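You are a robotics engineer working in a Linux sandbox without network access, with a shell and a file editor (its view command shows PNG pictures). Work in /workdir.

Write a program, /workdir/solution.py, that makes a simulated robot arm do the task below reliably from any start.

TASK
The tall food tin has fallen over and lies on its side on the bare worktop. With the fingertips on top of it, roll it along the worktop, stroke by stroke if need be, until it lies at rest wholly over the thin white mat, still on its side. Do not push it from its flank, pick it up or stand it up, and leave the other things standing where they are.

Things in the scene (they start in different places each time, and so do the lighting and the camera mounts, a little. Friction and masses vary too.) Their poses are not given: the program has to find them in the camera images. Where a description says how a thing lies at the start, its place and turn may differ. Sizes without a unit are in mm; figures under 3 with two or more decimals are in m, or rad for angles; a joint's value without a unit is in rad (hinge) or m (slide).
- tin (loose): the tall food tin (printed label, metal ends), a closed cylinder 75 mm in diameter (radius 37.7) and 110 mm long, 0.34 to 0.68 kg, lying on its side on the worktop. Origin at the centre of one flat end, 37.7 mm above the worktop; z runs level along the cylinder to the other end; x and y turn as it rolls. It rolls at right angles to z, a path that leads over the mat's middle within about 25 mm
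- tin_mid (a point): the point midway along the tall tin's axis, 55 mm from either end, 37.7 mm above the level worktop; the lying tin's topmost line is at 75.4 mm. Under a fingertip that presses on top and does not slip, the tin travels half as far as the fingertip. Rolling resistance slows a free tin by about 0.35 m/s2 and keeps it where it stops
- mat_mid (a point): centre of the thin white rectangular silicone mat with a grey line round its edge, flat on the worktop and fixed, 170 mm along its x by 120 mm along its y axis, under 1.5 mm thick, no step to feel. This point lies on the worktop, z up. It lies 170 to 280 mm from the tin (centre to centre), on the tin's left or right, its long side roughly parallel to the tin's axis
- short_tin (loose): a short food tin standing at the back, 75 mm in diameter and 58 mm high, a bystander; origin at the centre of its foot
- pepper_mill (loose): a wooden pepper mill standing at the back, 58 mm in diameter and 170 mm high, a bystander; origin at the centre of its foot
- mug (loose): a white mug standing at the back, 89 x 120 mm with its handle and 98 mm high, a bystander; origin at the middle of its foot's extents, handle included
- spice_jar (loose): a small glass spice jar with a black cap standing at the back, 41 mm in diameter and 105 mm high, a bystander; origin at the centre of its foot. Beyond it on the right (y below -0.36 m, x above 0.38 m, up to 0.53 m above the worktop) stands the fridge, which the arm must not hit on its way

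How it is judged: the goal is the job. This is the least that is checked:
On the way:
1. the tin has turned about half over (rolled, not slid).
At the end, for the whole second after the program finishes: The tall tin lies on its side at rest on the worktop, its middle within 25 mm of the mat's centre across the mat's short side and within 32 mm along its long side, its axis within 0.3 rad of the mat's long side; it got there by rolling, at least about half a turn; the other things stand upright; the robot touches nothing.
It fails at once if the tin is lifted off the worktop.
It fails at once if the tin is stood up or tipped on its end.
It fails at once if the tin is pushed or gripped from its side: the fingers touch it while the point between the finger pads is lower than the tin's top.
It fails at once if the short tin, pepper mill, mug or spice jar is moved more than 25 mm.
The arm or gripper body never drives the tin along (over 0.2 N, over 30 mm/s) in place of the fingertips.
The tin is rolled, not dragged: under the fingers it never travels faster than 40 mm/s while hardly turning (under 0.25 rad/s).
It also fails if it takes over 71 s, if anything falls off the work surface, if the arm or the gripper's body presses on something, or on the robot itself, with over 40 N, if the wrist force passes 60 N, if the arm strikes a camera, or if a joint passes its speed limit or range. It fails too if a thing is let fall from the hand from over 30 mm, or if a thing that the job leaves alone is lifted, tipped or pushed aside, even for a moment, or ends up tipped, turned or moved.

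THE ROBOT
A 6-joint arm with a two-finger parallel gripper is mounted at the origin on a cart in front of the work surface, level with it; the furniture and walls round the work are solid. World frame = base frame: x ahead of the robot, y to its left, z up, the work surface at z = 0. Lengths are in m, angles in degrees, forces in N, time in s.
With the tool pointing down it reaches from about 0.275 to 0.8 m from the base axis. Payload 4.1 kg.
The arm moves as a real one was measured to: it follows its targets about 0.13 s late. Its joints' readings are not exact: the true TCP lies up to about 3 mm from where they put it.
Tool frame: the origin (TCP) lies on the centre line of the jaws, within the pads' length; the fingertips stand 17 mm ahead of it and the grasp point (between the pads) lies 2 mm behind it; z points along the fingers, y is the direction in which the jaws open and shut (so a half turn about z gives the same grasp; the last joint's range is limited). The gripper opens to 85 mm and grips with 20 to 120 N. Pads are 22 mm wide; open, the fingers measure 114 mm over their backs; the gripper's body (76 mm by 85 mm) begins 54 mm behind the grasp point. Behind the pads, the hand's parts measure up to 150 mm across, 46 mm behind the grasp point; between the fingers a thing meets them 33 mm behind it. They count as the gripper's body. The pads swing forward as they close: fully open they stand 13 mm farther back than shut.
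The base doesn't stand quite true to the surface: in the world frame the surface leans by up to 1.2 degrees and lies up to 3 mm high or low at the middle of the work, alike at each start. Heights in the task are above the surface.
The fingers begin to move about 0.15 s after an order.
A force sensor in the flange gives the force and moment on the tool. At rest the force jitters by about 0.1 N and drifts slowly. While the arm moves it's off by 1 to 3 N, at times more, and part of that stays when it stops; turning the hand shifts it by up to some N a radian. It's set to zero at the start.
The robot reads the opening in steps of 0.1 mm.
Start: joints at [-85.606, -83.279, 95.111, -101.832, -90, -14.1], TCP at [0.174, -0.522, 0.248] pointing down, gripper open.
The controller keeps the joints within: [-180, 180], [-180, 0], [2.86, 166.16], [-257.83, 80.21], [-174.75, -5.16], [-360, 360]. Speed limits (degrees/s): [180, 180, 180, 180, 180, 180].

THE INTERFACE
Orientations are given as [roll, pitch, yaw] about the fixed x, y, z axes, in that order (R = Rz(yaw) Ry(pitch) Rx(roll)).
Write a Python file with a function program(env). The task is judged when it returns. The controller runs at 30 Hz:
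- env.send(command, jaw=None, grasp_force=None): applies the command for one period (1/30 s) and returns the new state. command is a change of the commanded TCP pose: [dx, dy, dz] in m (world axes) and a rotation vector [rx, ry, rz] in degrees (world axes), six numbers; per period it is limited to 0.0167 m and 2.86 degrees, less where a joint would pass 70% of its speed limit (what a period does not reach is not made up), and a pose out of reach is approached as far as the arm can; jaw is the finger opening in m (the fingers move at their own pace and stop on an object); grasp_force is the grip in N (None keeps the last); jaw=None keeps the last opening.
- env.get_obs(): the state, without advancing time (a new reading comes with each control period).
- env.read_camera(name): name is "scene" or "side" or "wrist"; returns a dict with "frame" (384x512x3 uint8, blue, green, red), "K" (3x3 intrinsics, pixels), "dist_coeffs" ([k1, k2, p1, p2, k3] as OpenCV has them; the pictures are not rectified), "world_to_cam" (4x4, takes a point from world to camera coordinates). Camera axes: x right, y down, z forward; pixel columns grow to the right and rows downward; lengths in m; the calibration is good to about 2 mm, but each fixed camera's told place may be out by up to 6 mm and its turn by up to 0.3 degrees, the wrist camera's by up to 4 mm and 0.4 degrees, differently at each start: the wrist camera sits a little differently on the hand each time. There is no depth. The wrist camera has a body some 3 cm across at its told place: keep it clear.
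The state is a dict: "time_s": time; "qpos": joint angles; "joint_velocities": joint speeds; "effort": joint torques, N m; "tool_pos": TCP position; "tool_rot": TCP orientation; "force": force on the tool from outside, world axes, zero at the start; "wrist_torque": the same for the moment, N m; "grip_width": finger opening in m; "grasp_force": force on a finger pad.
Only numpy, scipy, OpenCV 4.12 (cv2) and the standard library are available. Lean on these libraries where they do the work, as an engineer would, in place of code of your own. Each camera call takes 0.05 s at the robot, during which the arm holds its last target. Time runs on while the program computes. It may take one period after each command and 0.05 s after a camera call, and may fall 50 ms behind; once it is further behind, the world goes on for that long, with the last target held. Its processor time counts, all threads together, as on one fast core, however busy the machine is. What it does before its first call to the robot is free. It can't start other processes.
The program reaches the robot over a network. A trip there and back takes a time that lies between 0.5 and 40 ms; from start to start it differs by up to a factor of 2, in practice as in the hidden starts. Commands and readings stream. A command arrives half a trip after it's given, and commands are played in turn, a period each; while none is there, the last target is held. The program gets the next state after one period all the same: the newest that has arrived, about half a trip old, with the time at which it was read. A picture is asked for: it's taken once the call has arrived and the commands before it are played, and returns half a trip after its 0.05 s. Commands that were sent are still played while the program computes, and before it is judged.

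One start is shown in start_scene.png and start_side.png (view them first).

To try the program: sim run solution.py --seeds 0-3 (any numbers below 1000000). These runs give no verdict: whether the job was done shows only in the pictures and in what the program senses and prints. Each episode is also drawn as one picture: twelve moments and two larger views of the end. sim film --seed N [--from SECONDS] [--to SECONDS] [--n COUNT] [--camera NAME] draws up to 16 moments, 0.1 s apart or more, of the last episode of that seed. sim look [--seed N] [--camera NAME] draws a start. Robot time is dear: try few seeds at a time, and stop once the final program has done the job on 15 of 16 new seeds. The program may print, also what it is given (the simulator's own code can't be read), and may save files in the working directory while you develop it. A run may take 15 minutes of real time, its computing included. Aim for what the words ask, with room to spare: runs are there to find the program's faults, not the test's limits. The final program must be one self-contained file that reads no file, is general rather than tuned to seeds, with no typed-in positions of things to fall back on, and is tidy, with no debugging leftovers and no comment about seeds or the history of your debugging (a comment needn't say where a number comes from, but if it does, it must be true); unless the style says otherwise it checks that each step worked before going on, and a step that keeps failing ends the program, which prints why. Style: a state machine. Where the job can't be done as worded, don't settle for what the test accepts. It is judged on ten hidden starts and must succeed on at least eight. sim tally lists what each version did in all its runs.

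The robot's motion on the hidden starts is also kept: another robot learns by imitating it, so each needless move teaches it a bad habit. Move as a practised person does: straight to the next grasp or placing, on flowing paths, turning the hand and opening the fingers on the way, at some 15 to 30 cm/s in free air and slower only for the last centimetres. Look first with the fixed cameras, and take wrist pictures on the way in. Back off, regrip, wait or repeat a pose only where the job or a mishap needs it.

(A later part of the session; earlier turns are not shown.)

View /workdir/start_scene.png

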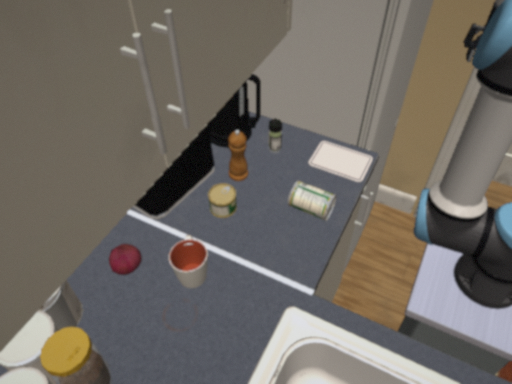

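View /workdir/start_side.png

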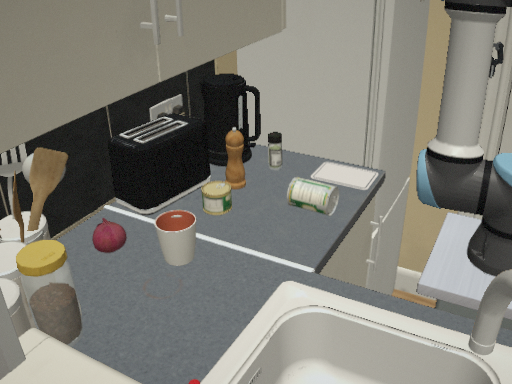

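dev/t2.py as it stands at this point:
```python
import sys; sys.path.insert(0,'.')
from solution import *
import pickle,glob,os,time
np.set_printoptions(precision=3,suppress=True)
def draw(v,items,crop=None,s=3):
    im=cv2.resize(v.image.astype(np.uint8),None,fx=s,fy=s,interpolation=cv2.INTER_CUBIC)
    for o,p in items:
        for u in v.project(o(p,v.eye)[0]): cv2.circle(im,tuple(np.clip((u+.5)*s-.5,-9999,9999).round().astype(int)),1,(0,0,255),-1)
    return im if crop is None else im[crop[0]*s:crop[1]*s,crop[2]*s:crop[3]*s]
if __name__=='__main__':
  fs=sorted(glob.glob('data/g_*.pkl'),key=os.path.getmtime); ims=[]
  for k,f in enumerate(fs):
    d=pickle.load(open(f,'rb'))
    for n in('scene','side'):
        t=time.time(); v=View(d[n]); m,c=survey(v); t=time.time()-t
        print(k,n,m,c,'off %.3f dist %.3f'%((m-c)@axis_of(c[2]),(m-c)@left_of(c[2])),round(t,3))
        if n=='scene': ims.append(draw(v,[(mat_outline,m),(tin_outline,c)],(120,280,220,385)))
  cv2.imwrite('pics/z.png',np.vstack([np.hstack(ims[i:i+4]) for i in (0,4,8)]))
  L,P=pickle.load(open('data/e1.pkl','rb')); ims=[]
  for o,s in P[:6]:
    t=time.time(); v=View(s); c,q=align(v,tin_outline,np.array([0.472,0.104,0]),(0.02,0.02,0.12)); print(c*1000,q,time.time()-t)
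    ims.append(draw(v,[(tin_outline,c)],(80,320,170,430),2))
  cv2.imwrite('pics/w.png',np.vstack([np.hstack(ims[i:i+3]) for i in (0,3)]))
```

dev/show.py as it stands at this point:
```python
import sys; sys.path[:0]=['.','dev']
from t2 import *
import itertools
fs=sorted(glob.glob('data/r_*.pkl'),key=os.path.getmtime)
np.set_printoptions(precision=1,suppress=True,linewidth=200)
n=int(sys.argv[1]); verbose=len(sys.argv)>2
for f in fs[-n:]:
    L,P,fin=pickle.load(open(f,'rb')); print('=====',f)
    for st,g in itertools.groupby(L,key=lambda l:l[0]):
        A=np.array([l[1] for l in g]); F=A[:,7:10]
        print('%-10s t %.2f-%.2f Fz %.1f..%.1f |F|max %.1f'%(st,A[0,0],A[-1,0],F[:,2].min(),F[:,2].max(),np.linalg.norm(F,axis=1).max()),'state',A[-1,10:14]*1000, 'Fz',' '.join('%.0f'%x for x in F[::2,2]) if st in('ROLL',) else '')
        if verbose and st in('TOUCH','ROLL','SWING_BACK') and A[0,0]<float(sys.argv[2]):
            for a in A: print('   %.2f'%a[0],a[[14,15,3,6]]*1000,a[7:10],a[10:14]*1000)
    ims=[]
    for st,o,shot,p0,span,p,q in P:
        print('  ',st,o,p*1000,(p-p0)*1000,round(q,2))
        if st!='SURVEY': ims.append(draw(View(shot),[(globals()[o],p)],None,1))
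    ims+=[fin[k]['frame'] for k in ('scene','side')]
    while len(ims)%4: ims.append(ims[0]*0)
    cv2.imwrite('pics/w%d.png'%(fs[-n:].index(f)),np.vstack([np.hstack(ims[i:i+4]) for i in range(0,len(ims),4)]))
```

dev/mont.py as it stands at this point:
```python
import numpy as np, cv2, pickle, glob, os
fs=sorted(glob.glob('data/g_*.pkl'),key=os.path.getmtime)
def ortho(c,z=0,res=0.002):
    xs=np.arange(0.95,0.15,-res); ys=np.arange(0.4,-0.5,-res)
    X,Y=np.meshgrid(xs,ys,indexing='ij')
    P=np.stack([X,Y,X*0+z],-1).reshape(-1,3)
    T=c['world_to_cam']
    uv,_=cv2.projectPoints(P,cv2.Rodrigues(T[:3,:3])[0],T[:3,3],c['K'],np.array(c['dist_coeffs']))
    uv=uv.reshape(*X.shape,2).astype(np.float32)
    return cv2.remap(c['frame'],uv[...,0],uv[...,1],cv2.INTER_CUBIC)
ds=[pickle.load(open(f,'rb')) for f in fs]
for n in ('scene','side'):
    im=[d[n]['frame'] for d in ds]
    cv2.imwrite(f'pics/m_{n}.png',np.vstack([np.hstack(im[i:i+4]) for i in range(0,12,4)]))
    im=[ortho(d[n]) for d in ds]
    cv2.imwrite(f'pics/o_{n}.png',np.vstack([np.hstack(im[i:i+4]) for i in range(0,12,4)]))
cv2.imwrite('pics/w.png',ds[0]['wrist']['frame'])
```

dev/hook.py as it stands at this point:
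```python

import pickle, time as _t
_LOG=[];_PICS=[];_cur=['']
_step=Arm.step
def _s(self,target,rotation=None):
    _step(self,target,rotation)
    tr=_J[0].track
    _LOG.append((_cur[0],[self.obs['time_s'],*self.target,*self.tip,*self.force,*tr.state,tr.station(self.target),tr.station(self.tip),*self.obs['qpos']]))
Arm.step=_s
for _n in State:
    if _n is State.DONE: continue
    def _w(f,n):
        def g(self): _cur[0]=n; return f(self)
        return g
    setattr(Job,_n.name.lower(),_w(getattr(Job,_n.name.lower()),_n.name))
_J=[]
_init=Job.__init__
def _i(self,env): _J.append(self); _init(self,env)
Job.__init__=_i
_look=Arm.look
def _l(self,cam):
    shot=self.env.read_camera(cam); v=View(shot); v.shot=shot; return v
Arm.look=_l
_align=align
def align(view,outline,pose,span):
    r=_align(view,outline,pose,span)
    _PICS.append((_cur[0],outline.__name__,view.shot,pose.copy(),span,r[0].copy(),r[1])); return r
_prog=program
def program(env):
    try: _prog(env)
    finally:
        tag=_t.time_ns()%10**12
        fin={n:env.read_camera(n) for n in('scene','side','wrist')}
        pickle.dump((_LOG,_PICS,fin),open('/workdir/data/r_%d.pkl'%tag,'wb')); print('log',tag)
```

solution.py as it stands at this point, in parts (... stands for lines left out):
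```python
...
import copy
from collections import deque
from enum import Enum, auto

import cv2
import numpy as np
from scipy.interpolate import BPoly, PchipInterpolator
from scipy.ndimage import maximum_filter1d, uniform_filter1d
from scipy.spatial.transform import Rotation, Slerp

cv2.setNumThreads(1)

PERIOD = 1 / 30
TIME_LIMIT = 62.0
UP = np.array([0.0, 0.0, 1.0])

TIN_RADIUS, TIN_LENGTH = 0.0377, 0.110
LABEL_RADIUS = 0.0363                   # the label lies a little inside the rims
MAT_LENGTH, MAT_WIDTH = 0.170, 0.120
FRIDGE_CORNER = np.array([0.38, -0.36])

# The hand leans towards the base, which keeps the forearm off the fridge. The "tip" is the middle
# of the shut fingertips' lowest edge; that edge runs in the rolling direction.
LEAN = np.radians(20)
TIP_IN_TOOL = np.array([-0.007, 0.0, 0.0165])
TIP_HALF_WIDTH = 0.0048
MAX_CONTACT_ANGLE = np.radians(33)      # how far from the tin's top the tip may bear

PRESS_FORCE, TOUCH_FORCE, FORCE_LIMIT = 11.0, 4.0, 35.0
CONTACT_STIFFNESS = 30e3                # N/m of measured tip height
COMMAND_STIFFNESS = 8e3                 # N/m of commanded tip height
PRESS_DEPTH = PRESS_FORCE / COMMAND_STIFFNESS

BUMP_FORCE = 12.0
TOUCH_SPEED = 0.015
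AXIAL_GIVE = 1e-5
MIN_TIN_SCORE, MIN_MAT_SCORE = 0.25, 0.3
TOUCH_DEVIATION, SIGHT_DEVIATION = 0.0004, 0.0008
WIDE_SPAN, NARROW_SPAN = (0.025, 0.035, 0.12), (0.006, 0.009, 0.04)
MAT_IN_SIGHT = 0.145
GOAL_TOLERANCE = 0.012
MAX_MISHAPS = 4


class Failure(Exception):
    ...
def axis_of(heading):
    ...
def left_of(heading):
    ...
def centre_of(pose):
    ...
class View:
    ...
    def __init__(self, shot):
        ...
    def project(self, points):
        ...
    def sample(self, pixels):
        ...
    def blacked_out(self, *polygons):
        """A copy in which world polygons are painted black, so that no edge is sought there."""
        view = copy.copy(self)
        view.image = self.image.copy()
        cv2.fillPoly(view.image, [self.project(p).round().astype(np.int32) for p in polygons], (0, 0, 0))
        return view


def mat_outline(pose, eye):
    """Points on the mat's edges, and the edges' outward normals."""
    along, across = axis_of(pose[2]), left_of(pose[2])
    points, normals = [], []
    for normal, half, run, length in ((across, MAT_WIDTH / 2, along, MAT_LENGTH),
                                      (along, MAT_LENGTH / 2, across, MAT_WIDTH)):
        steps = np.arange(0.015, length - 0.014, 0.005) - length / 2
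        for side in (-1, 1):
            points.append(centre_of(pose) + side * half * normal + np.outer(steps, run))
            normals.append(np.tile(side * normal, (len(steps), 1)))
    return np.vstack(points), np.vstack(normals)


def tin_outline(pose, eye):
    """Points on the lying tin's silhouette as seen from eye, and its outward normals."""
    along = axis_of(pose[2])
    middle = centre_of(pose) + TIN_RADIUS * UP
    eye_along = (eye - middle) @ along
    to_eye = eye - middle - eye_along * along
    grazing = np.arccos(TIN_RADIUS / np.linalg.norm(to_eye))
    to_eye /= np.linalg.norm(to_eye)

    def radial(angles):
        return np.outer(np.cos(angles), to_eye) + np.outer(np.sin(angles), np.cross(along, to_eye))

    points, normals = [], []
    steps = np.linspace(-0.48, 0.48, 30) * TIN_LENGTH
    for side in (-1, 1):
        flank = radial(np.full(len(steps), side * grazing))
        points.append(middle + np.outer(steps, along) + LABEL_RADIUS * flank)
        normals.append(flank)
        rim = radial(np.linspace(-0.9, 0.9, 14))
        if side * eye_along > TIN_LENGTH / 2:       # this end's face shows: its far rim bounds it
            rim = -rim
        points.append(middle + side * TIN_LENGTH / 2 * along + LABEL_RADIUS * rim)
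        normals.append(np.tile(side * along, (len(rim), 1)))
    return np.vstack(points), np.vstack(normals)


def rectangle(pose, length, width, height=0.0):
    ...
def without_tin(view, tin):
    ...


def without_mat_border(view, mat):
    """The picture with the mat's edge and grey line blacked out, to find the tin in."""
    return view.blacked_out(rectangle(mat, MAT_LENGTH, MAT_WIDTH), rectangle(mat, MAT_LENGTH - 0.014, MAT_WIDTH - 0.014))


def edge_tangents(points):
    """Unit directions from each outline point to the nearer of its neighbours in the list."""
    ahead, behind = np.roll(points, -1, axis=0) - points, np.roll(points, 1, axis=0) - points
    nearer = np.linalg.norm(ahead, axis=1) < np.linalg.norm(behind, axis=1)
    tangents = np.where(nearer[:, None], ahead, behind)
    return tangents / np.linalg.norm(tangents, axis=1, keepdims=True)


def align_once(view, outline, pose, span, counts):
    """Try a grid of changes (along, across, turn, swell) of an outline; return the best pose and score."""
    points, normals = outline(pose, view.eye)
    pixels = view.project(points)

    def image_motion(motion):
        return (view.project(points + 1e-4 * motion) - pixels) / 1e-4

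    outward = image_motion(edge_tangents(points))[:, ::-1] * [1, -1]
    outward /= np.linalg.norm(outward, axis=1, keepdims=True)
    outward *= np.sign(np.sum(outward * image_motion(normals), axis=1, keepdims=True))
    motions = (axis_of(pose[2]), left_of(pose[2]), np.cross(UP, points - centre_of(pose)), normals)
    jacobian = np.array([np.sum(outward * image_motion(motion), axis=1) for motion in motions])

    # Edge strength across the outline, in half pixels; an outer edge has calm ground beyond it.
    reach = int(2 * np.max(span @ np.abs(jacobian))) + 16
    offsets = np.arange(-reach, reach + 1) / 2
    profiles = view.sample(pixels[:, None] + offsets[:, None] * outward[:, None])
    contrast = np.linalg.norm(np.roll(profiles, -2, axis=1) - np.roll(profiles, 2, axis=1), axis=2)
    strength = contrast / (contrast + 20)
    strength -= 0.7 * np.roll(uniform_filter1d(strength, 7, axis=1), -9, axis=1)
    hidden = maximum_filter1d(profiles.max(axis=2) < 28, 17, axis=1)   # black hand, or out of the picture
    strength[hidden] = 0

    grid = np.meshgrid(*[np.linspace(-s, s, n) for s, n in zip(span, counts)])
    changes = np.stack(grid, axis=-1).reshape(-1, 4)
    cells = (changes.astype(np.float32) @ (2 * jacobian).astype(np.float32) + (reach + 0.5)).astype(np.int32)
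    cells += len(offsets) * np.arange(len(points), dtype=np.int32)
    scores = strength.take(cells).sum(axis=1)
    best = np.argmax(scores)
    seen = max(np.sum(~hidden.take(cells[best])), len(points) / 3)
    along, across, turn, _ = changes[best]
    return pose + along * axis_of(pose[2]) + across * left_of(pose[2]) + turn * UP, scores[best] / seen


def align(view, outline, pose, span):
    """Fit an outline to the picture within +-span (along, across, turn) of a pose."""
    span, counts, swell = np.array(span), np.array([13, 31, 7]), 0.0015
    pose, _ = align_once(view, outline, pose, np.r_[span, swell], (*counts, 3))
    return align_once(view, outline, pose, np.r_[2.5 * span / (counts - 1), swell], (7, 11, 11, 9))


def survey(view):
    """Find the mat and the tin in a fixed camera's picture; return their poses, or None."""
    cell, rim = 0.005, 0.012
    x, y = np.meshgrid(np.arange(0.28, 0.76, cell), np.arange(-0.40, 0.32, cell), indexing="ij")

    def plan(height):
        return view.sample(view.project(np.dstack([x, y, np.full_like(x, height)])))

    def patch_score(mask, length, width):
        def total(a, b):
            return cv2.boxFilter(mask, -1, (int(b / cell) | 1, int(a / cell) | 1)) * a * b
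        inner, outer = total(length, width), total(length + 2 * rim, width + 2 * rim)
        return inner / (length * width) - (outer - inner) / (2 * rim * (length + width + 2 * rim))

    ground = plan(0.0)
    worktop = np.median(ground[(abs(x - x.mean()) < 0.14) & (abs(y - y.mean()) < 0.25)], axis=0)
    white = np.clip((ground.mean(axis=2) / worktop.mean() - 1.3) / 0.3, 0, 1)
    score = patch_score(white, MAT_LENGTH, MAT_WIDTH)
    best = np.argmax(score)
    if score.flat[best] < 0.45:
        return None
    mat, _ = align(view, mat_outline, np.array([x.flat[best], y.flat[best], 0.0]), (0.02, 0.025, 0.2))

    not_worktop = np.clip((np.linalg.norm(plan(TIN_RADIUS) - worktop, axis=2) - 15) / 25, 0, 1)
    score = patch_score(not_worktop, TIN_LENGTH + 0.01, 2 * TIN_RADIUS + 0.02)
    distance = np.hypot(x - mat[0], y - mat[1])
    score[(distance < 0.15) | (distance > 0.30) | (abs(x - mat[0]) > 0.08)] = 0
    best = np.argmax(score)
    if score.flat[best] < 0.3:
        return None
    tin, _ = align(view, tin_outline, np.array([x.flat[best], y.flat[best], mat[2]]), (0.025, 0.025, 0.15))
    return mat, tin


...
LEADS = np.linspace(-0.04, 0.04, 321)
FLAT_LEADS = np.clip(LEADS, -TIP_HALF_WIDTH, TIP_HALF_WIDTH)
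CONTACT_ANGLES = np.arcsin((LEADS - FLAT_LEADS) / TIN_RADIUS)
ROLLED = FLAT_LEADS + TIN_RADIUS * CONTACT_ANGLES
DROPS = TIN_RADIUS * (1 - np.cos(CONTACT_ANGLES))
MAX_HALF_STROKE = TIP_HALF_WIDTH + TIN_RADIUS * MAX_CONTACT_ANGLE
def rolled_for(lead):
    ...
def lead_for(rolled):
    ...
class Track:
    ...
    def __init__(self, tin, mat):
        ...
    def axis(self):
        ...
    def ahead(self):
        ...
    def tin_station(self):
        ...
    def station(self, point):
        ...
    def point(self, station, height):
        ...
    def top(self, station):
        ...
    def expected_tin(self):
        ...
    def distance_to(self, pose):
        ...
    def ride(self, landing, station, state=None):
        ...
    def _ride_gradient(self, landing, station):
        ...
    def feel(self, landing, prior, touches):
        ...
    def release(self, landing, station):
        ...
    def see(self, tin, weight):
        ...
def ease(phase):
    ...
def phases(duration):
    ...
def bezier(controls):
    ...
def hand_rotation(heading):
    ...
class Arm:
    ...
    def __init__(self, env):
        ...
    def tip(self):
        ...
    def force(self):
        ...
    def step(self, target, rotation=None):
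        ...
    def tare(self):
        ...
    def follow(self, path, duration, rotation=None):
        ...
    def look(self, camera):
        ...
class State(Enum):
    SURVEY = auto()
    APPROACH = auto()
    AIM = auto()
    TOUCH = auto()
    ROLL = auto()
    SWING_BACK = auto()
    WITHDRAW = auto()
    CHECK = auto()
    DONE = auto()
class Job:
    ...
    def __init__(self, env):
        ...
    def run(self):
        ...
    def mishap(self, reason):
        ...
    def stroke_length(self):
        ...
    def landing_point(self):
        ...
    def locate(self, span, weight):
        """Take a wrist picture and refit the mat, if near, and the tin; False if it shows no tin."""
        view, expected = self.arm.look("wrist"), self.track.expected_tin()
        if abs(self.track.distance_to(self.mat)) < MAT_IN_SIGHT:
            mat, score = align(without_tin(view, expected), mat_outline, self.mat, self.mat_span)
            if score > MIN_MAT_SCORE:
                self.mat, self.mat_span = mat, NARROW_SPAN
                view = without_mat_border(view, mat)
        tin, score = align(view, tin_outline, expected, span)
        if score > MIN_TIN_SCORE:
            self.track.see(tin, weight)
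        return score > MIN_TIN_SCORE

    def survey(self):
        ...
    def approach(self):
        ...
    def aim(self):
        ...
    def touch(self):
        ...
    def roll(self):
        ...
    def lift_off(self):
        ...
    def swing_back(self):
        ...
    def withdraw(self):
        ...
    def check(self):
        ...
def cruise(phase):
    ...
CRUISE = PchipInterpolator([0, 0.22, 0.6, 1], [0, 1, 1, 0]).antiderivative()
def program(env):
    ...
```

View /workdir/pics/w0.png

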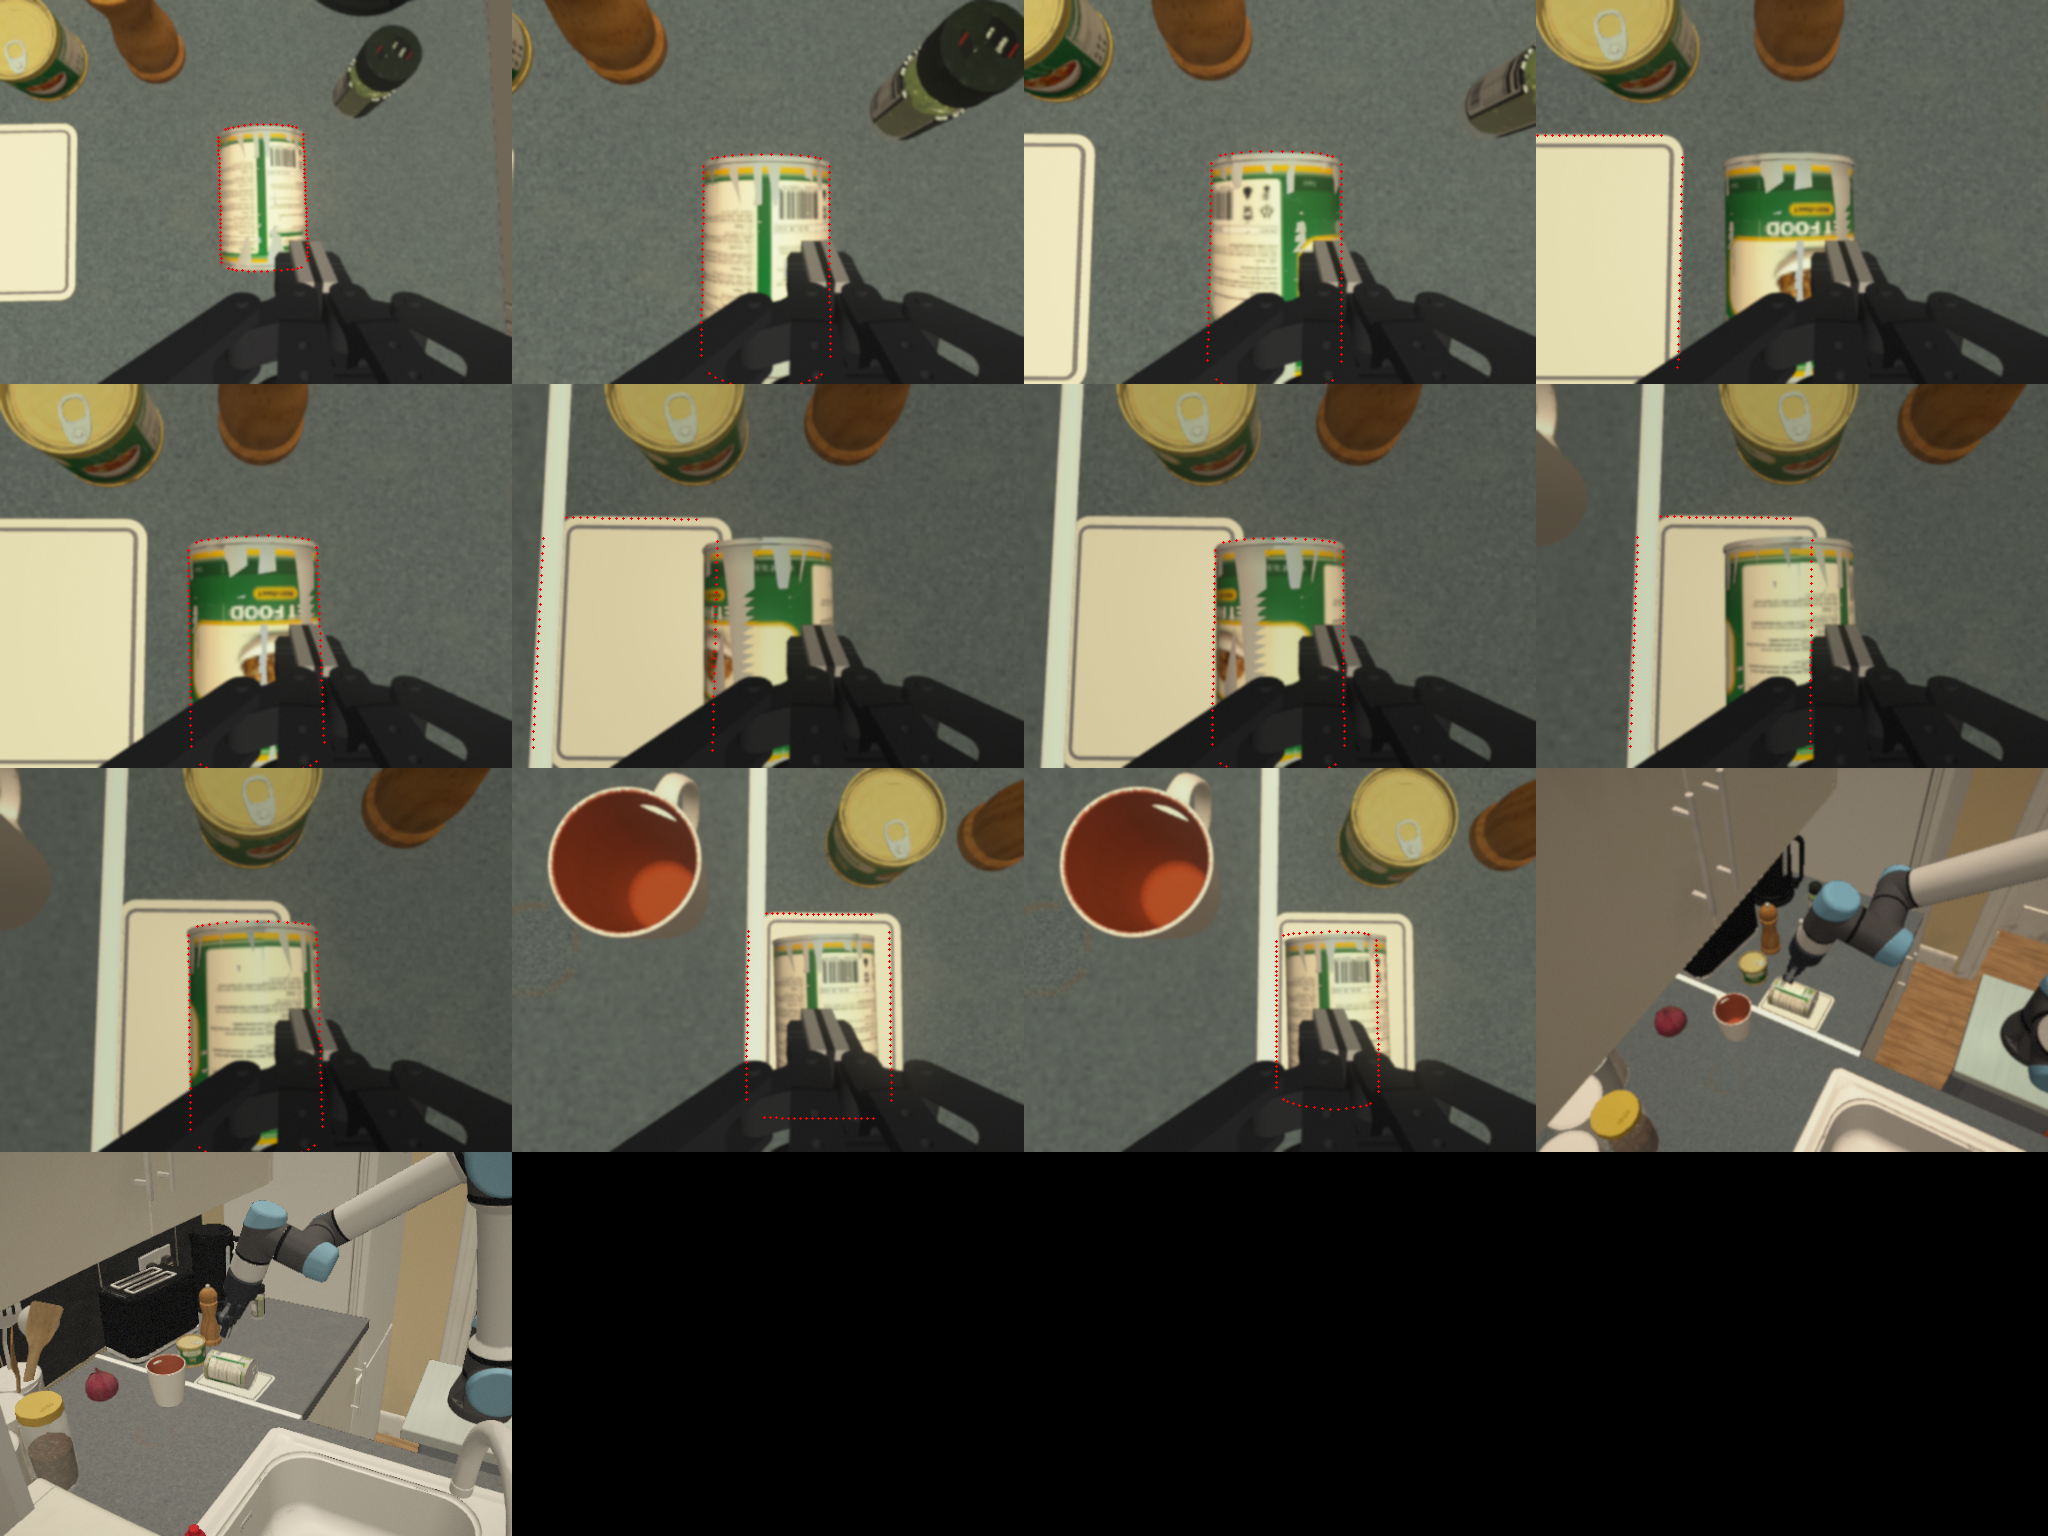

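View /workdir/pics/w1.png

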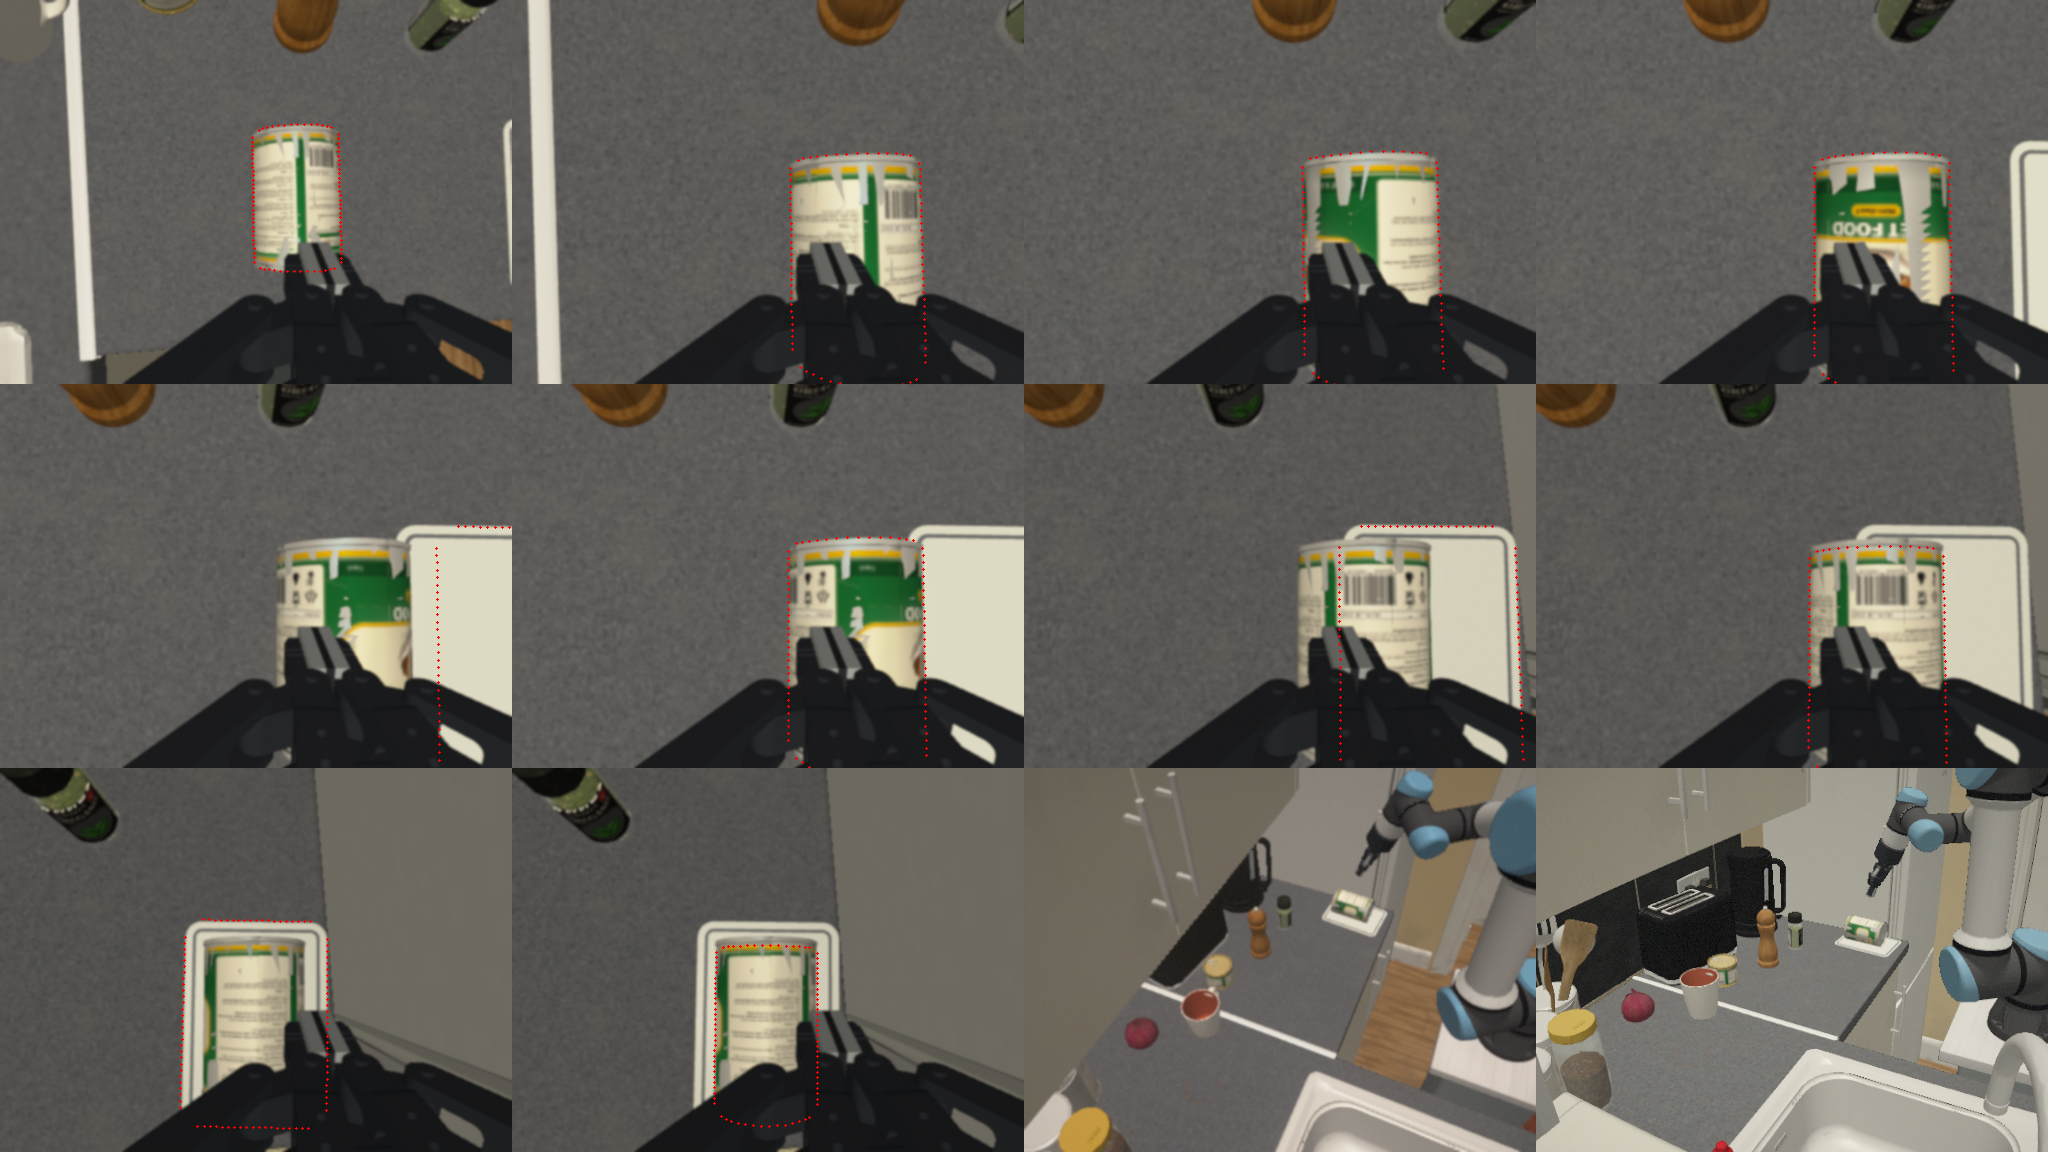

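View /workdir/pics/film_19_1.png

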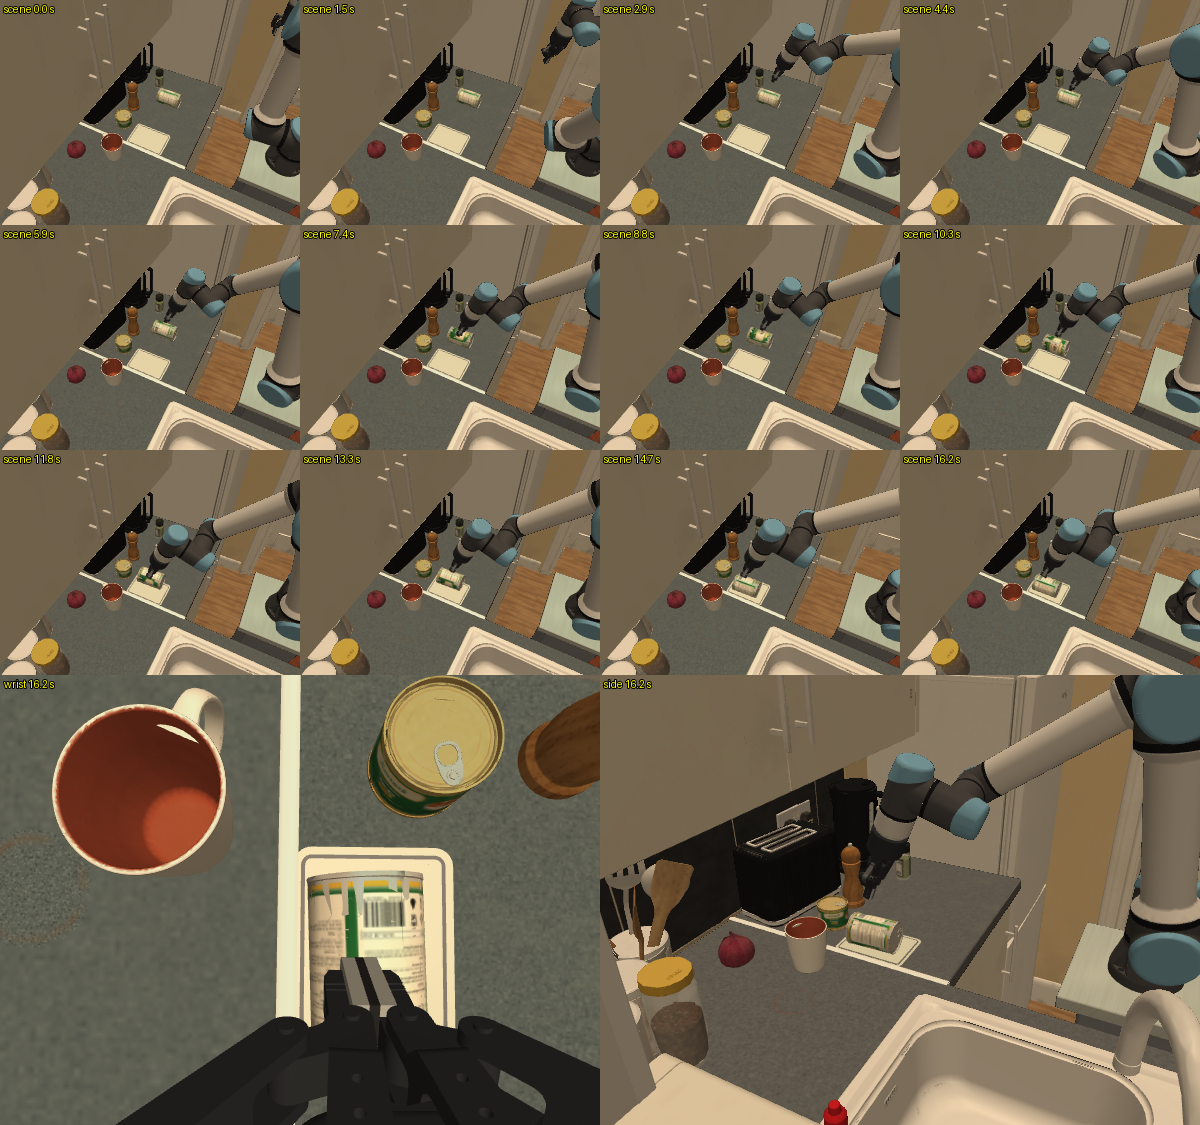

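```bash
cd /workdir; python3 - <<'E'
exec(open('dev/ed.py').read())
between("def mat_outline","def tin_outline",'''def mat_outline(pose, eye, inset=0.0):
    """Points on the mat's edges, or `inset` inside them, and their outward normals."""
    along, across = axis_of(pose[2]), left_of(pose[2])
    points, normals = [], []
    for normal, half, run, length in ((across, MAT_WIDTH / 2, along, MAT_LENGTH),
                                      (along, MAT_LENGTH / 2, across, MAT_WIDTH)):
        steps = np.arange(0.015, length - 0.014, 0.005) - length / 2
        for side in (-1, 1):
            points.append(centre_of(pose) + side * (half - inset) * normal + np.outer(steps, run))
            normals.append(np.tile(side * normal, (len(steps), 1)))
    return np.vstack(points), np.vstack(normals)


def mat_line(pose, eye):
    return mat_outline(pose, eye, MAT_LINE_INSET)


''')
rep("FRIDGE_CORNER = ","MAT_LINE_INSET = 0.006                  # from the mat's edge to its grey line\nFRIDGE_CORNER = ")
rep("def edge_tangents",'''def without_hand(view, tip):
    """The wrist picture with the dark hand, which reaches up to the tip's row, blacked out."""
    view = copy.copy(view)
    row = int(view.project(tip + 0.012 * axis_of(0.0))[1]) - 20
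    brightness = view.image.max(axis=2)
    hand = brightness < 0.55 * np.percentile(brightness[:row:4, ::4], 30)
    hand[:row] = False
    view.image = view.image * ~hand[..., None]
    return view


def outer_edge(profiles):
    """Cue for colour profiles running outwards in half pixels: a step with calm ground beyond it."""
    contrast = np.linalg.norm(np.roll(profiles, -2, axis=1) - np.roll(profiles, 2, axis=1), axis=2)
    strength = contrast / (contrast + 20)
    return strength - 0.7 * np.roll(uniform_filter1d(strength, 7, axis=1), -9, axis=1)


def dark_line(profiles):
    """Cue for such profiles: a dark line with a white margin outside it and a white field inside."""
    grey = profiles.mean(axis=2)
    field = np.roll(minimum_filter1d(grey, 17, axis=1), 15, axis=1)
    depth = np.maximum(np.minimum(field, np.roll(grey, -7, axis=1)) - grey, 0)
    return depth / (depth + 25)


def edge_tangents''')
rep("maximum_filter1d, uniform","maximum_filter1d, minimum_filter1d, uniform")
rep("def align_once(view, outline, pose","def align_once(view, outline, cue, pose")
rep("def align(view, outline, pose","def align(view, outline, cue, pose")
s=s.replace("align_once(view, outline, pose","align_once(view, outline, cue, pose")
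rep("align(view, mat_outline, ","align(view, mat_outline, outer_edge, ")
s=s.replace("align(view, tin_outline, ","align(view, tin_outline, outer_edge, ")
rep("expected), mat_outline, ","expected), mat_line, dark_line, ")
between("    # Edge strength across","    grid =",'''    reach = int(2 * np.max(span @ np.abs(jacobian))) + 26
    offsets = np.arange(-reach, reach + 1) / 2
    profiles = view.sample(pixels[:, None] + offsets[:, None] * outward[:, None])
    hidden = maximum_filter1d(profiles.max(axis=2) < 1, 17, axis=1)
    strength = np.where(hidden, 0, cue(profiles))

''')
rep('''view, expected = self.arm.look("wrist"), self.track.expected_tin()''','''view, expected = without_hand(self.arm.look("wrist")), self.track.expected_tin()''')
between("def without_hand","def outer_edge",'''def without_hand(view):
    """The wrist picture with the dark hand, which fills its lower part, blacked out."""
    row = int(0.6 * len(view.image))
    view = copy.copy(view)
    view.image = view.image.copy()
    lower = view.image[row:]
    lower[lower.max(axis=2) < 0.55 * np.percentile(view.image[:row:4, ::4].max(axis=2), 30)] = 0
    return view


''')
rep("(0.006, 0.009, 0.04)","(0.004, 0.009, 0.04)")
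rep("= 11.0, 4.0, 35.0","= 10.0, 4.0, 35.0")
save()
E
sed -i 's/def align(view,outline,pose,span):/def align(view,outline,cue,pose,span):/; s/_align(view,outline,pose,span)/_align(view,outline,cue,pose,span)/' dev/hook.py
cat > dev/t3.py <<'E'
import sys; sys.path[:0]=['.','dev']
from t2 import *
np.set_printoptions(precision=1,suppress=True,linewidth=200)
fs=sorted(glob.glob('data/r_*.pkl'),key=os.path.getmtime)[-int(sys.argv[1]):]
ims=[]
for f in fs:
    L,P,fin=pickle.load(open(f,'rb')); print(f); mat=[p[5] for p in P if p[1].startswith('mat') and p[0]!='SURVEY' and p[6]>.5][0]; 
    for st,o,shot,p0,span,p,q in P:
        if st=='SURVEY' or o!='tin_outline': continue
        t=time.time(); v=without_hand(View(shot))
        m,qm=align(without_tin(v,p0),mat_line,dark_line,mat,WIDE_SPAN)
        if qm>0.3: v=without_mat_border(v,m)
        c,qc=align(v,tin_outline,outer_edge,p0,span); t=time.time()-t
        bad=[align(v,tin_outline,outer_edge,p0+d*left_of(p0[2]),NARROW_SPAN)[1] for d in(-.04,-.02,.02,.04)]
        print(st,m*1000,round(qm,2),c*1000,(c-p0)*1000,round(qc,2),'false %.2f'%max(bad),'%.3f'%t)
        ims.append(draw(v,[(mat_line,m),(tin_outline,c)],None,1)[60:])
while len(ims)%4: ims.append(ims[0]*0)
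cv2.imwrite('pics/w.png',np.vstack([np.hstack(ims[i:i+4]) for i in range(0,len(ims),4)]))
E
OMP_NUM_THREADS=1 python3 dev/t3.py 3
```

View /workdir/pics/w.png

```text
data/r_384993444414.pkl
APPROACH [555.3 161.8  10. ] 0.72 [565.  -77.3  20. ] [-2.5 -4.  20. ] 0.56 false 0.28 0.167
AIM [534.1 133.  -40. ] 0.02 [564.9 -77.2  20. ] [-0.2  0.1  0. ] 0.56 false 0.31 0.099
AIM [555.3 161.2  10. ] 0.73 [564.2 -23.   15.3] [ 0.2  2.  -3.3] 0.52 false 0.28 0.126
AIM [555.3 161.8  10. ] 0.71 [562.9  27.5  34.7] [-0.4  0.7 20. ] 0.54 false 0.41 0.096
AIM [555.3 162.4  10. ] 0.68 [561.6  75.8  38.7] [-0.4  1.2 13.3] 0.65 false 0.21 0.075
AIM [553.6 158.9  10. ] 0.69 [560.2 126.1  42.7] [-0.4  1.3 20. ] 0.58 false 0.39 0.076
CHECK [571.6 134.   -0. ] 0.02 [559.6 172.7  44. ] [ 0.6  0.5 13.3] 0.59 false 0.54 0.071
data/r_386899774626.pkl
APPROACH [ 444.2 -214.    93.3] 0.03 [489.5  20.7 -56.7] [ 6.2  3.7 10. ] 0.52 false 0.24 0.072
AIM [ 431.1 -280.9 -226.7] 0.0 [489.4  20.1 -50. ] [-0.  -0.6  6.7] 0.57 false 0.30 0.071
AIM [ 435.6 -211.1  113.3] 0.01 [486.5 -34.6 -40.7] [-0.1 -2.1 13.3] 0.53 false 0.34 0.081
AIM [ 463.5 -248.3  -56.7] 0.53 [483.1 -88.3 -61.3] [ -0.6  -1.2 -10. ] 0.59 false 0.28 0.078
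AIM [ 461.8 -277.4  -66.7] 0.17 [ 479.7 -141.4  -56. ] [-1.1 -1.  -3.3] 0.65 false 0.26 0.072
AIM [ 463.6 -246.   -56.7] 0.67 [ 472.9 -191.7  -58.7] [-4.6 -0.3 -3.3] 0.57 false 0.24 0.074
CHECK [ 486.1 -259.6   -6.7] 0.15 [ 476.8 -247.6  -64.7] [ 4.4 -2.5 -6.7] 0.61 false 0.56 0.070
data/r_389063720821.pkl
APPROACH [ 451.5 -155.2  -66.7] 0.5 [470.8  95.3 -86.7] [-0.  -9.2 30. ] 0.43 false 0.40 0.064
AIM [ 422.5 -188.  -226.7] 0.0 [471.8  95.5 -93.3] [ 1.   0.2 -6.7] 0.54 false 0.31 0.055
AIM [ 435.  -123.1   33.3] 0.01 [467.2  40.9 -96. ] [ 0.7 -1.7 -6.7] 0.52 false 0.32 0.051
AIM [ 452.5 -155.3  -56.7] 0.72 [ 462.4  -10.8 -107.3] [  0.5  -0.9 -16.7] 0.6 false 0.29 0.050
AIM [ 452.2 -160.   -66.7] 0.33 [ 457.   -60.9 -107.3] [ -0.3  -0.9 -10. ] 0.66 false 0.24 0.056
AIM [ 452.7 -151.8  -66.7] 0.63 [ 452.  -108.7 -108. ] [-0.3 -1.  -6.7] 0.68 false 0.33 0.059
CHECK [ 452.6 -153.5  -66.7] 0.28 [ 447.4 -155.7 -104.7] [-0.2 -1.8 -3.3] 0.66 false 0.63 0.058
```

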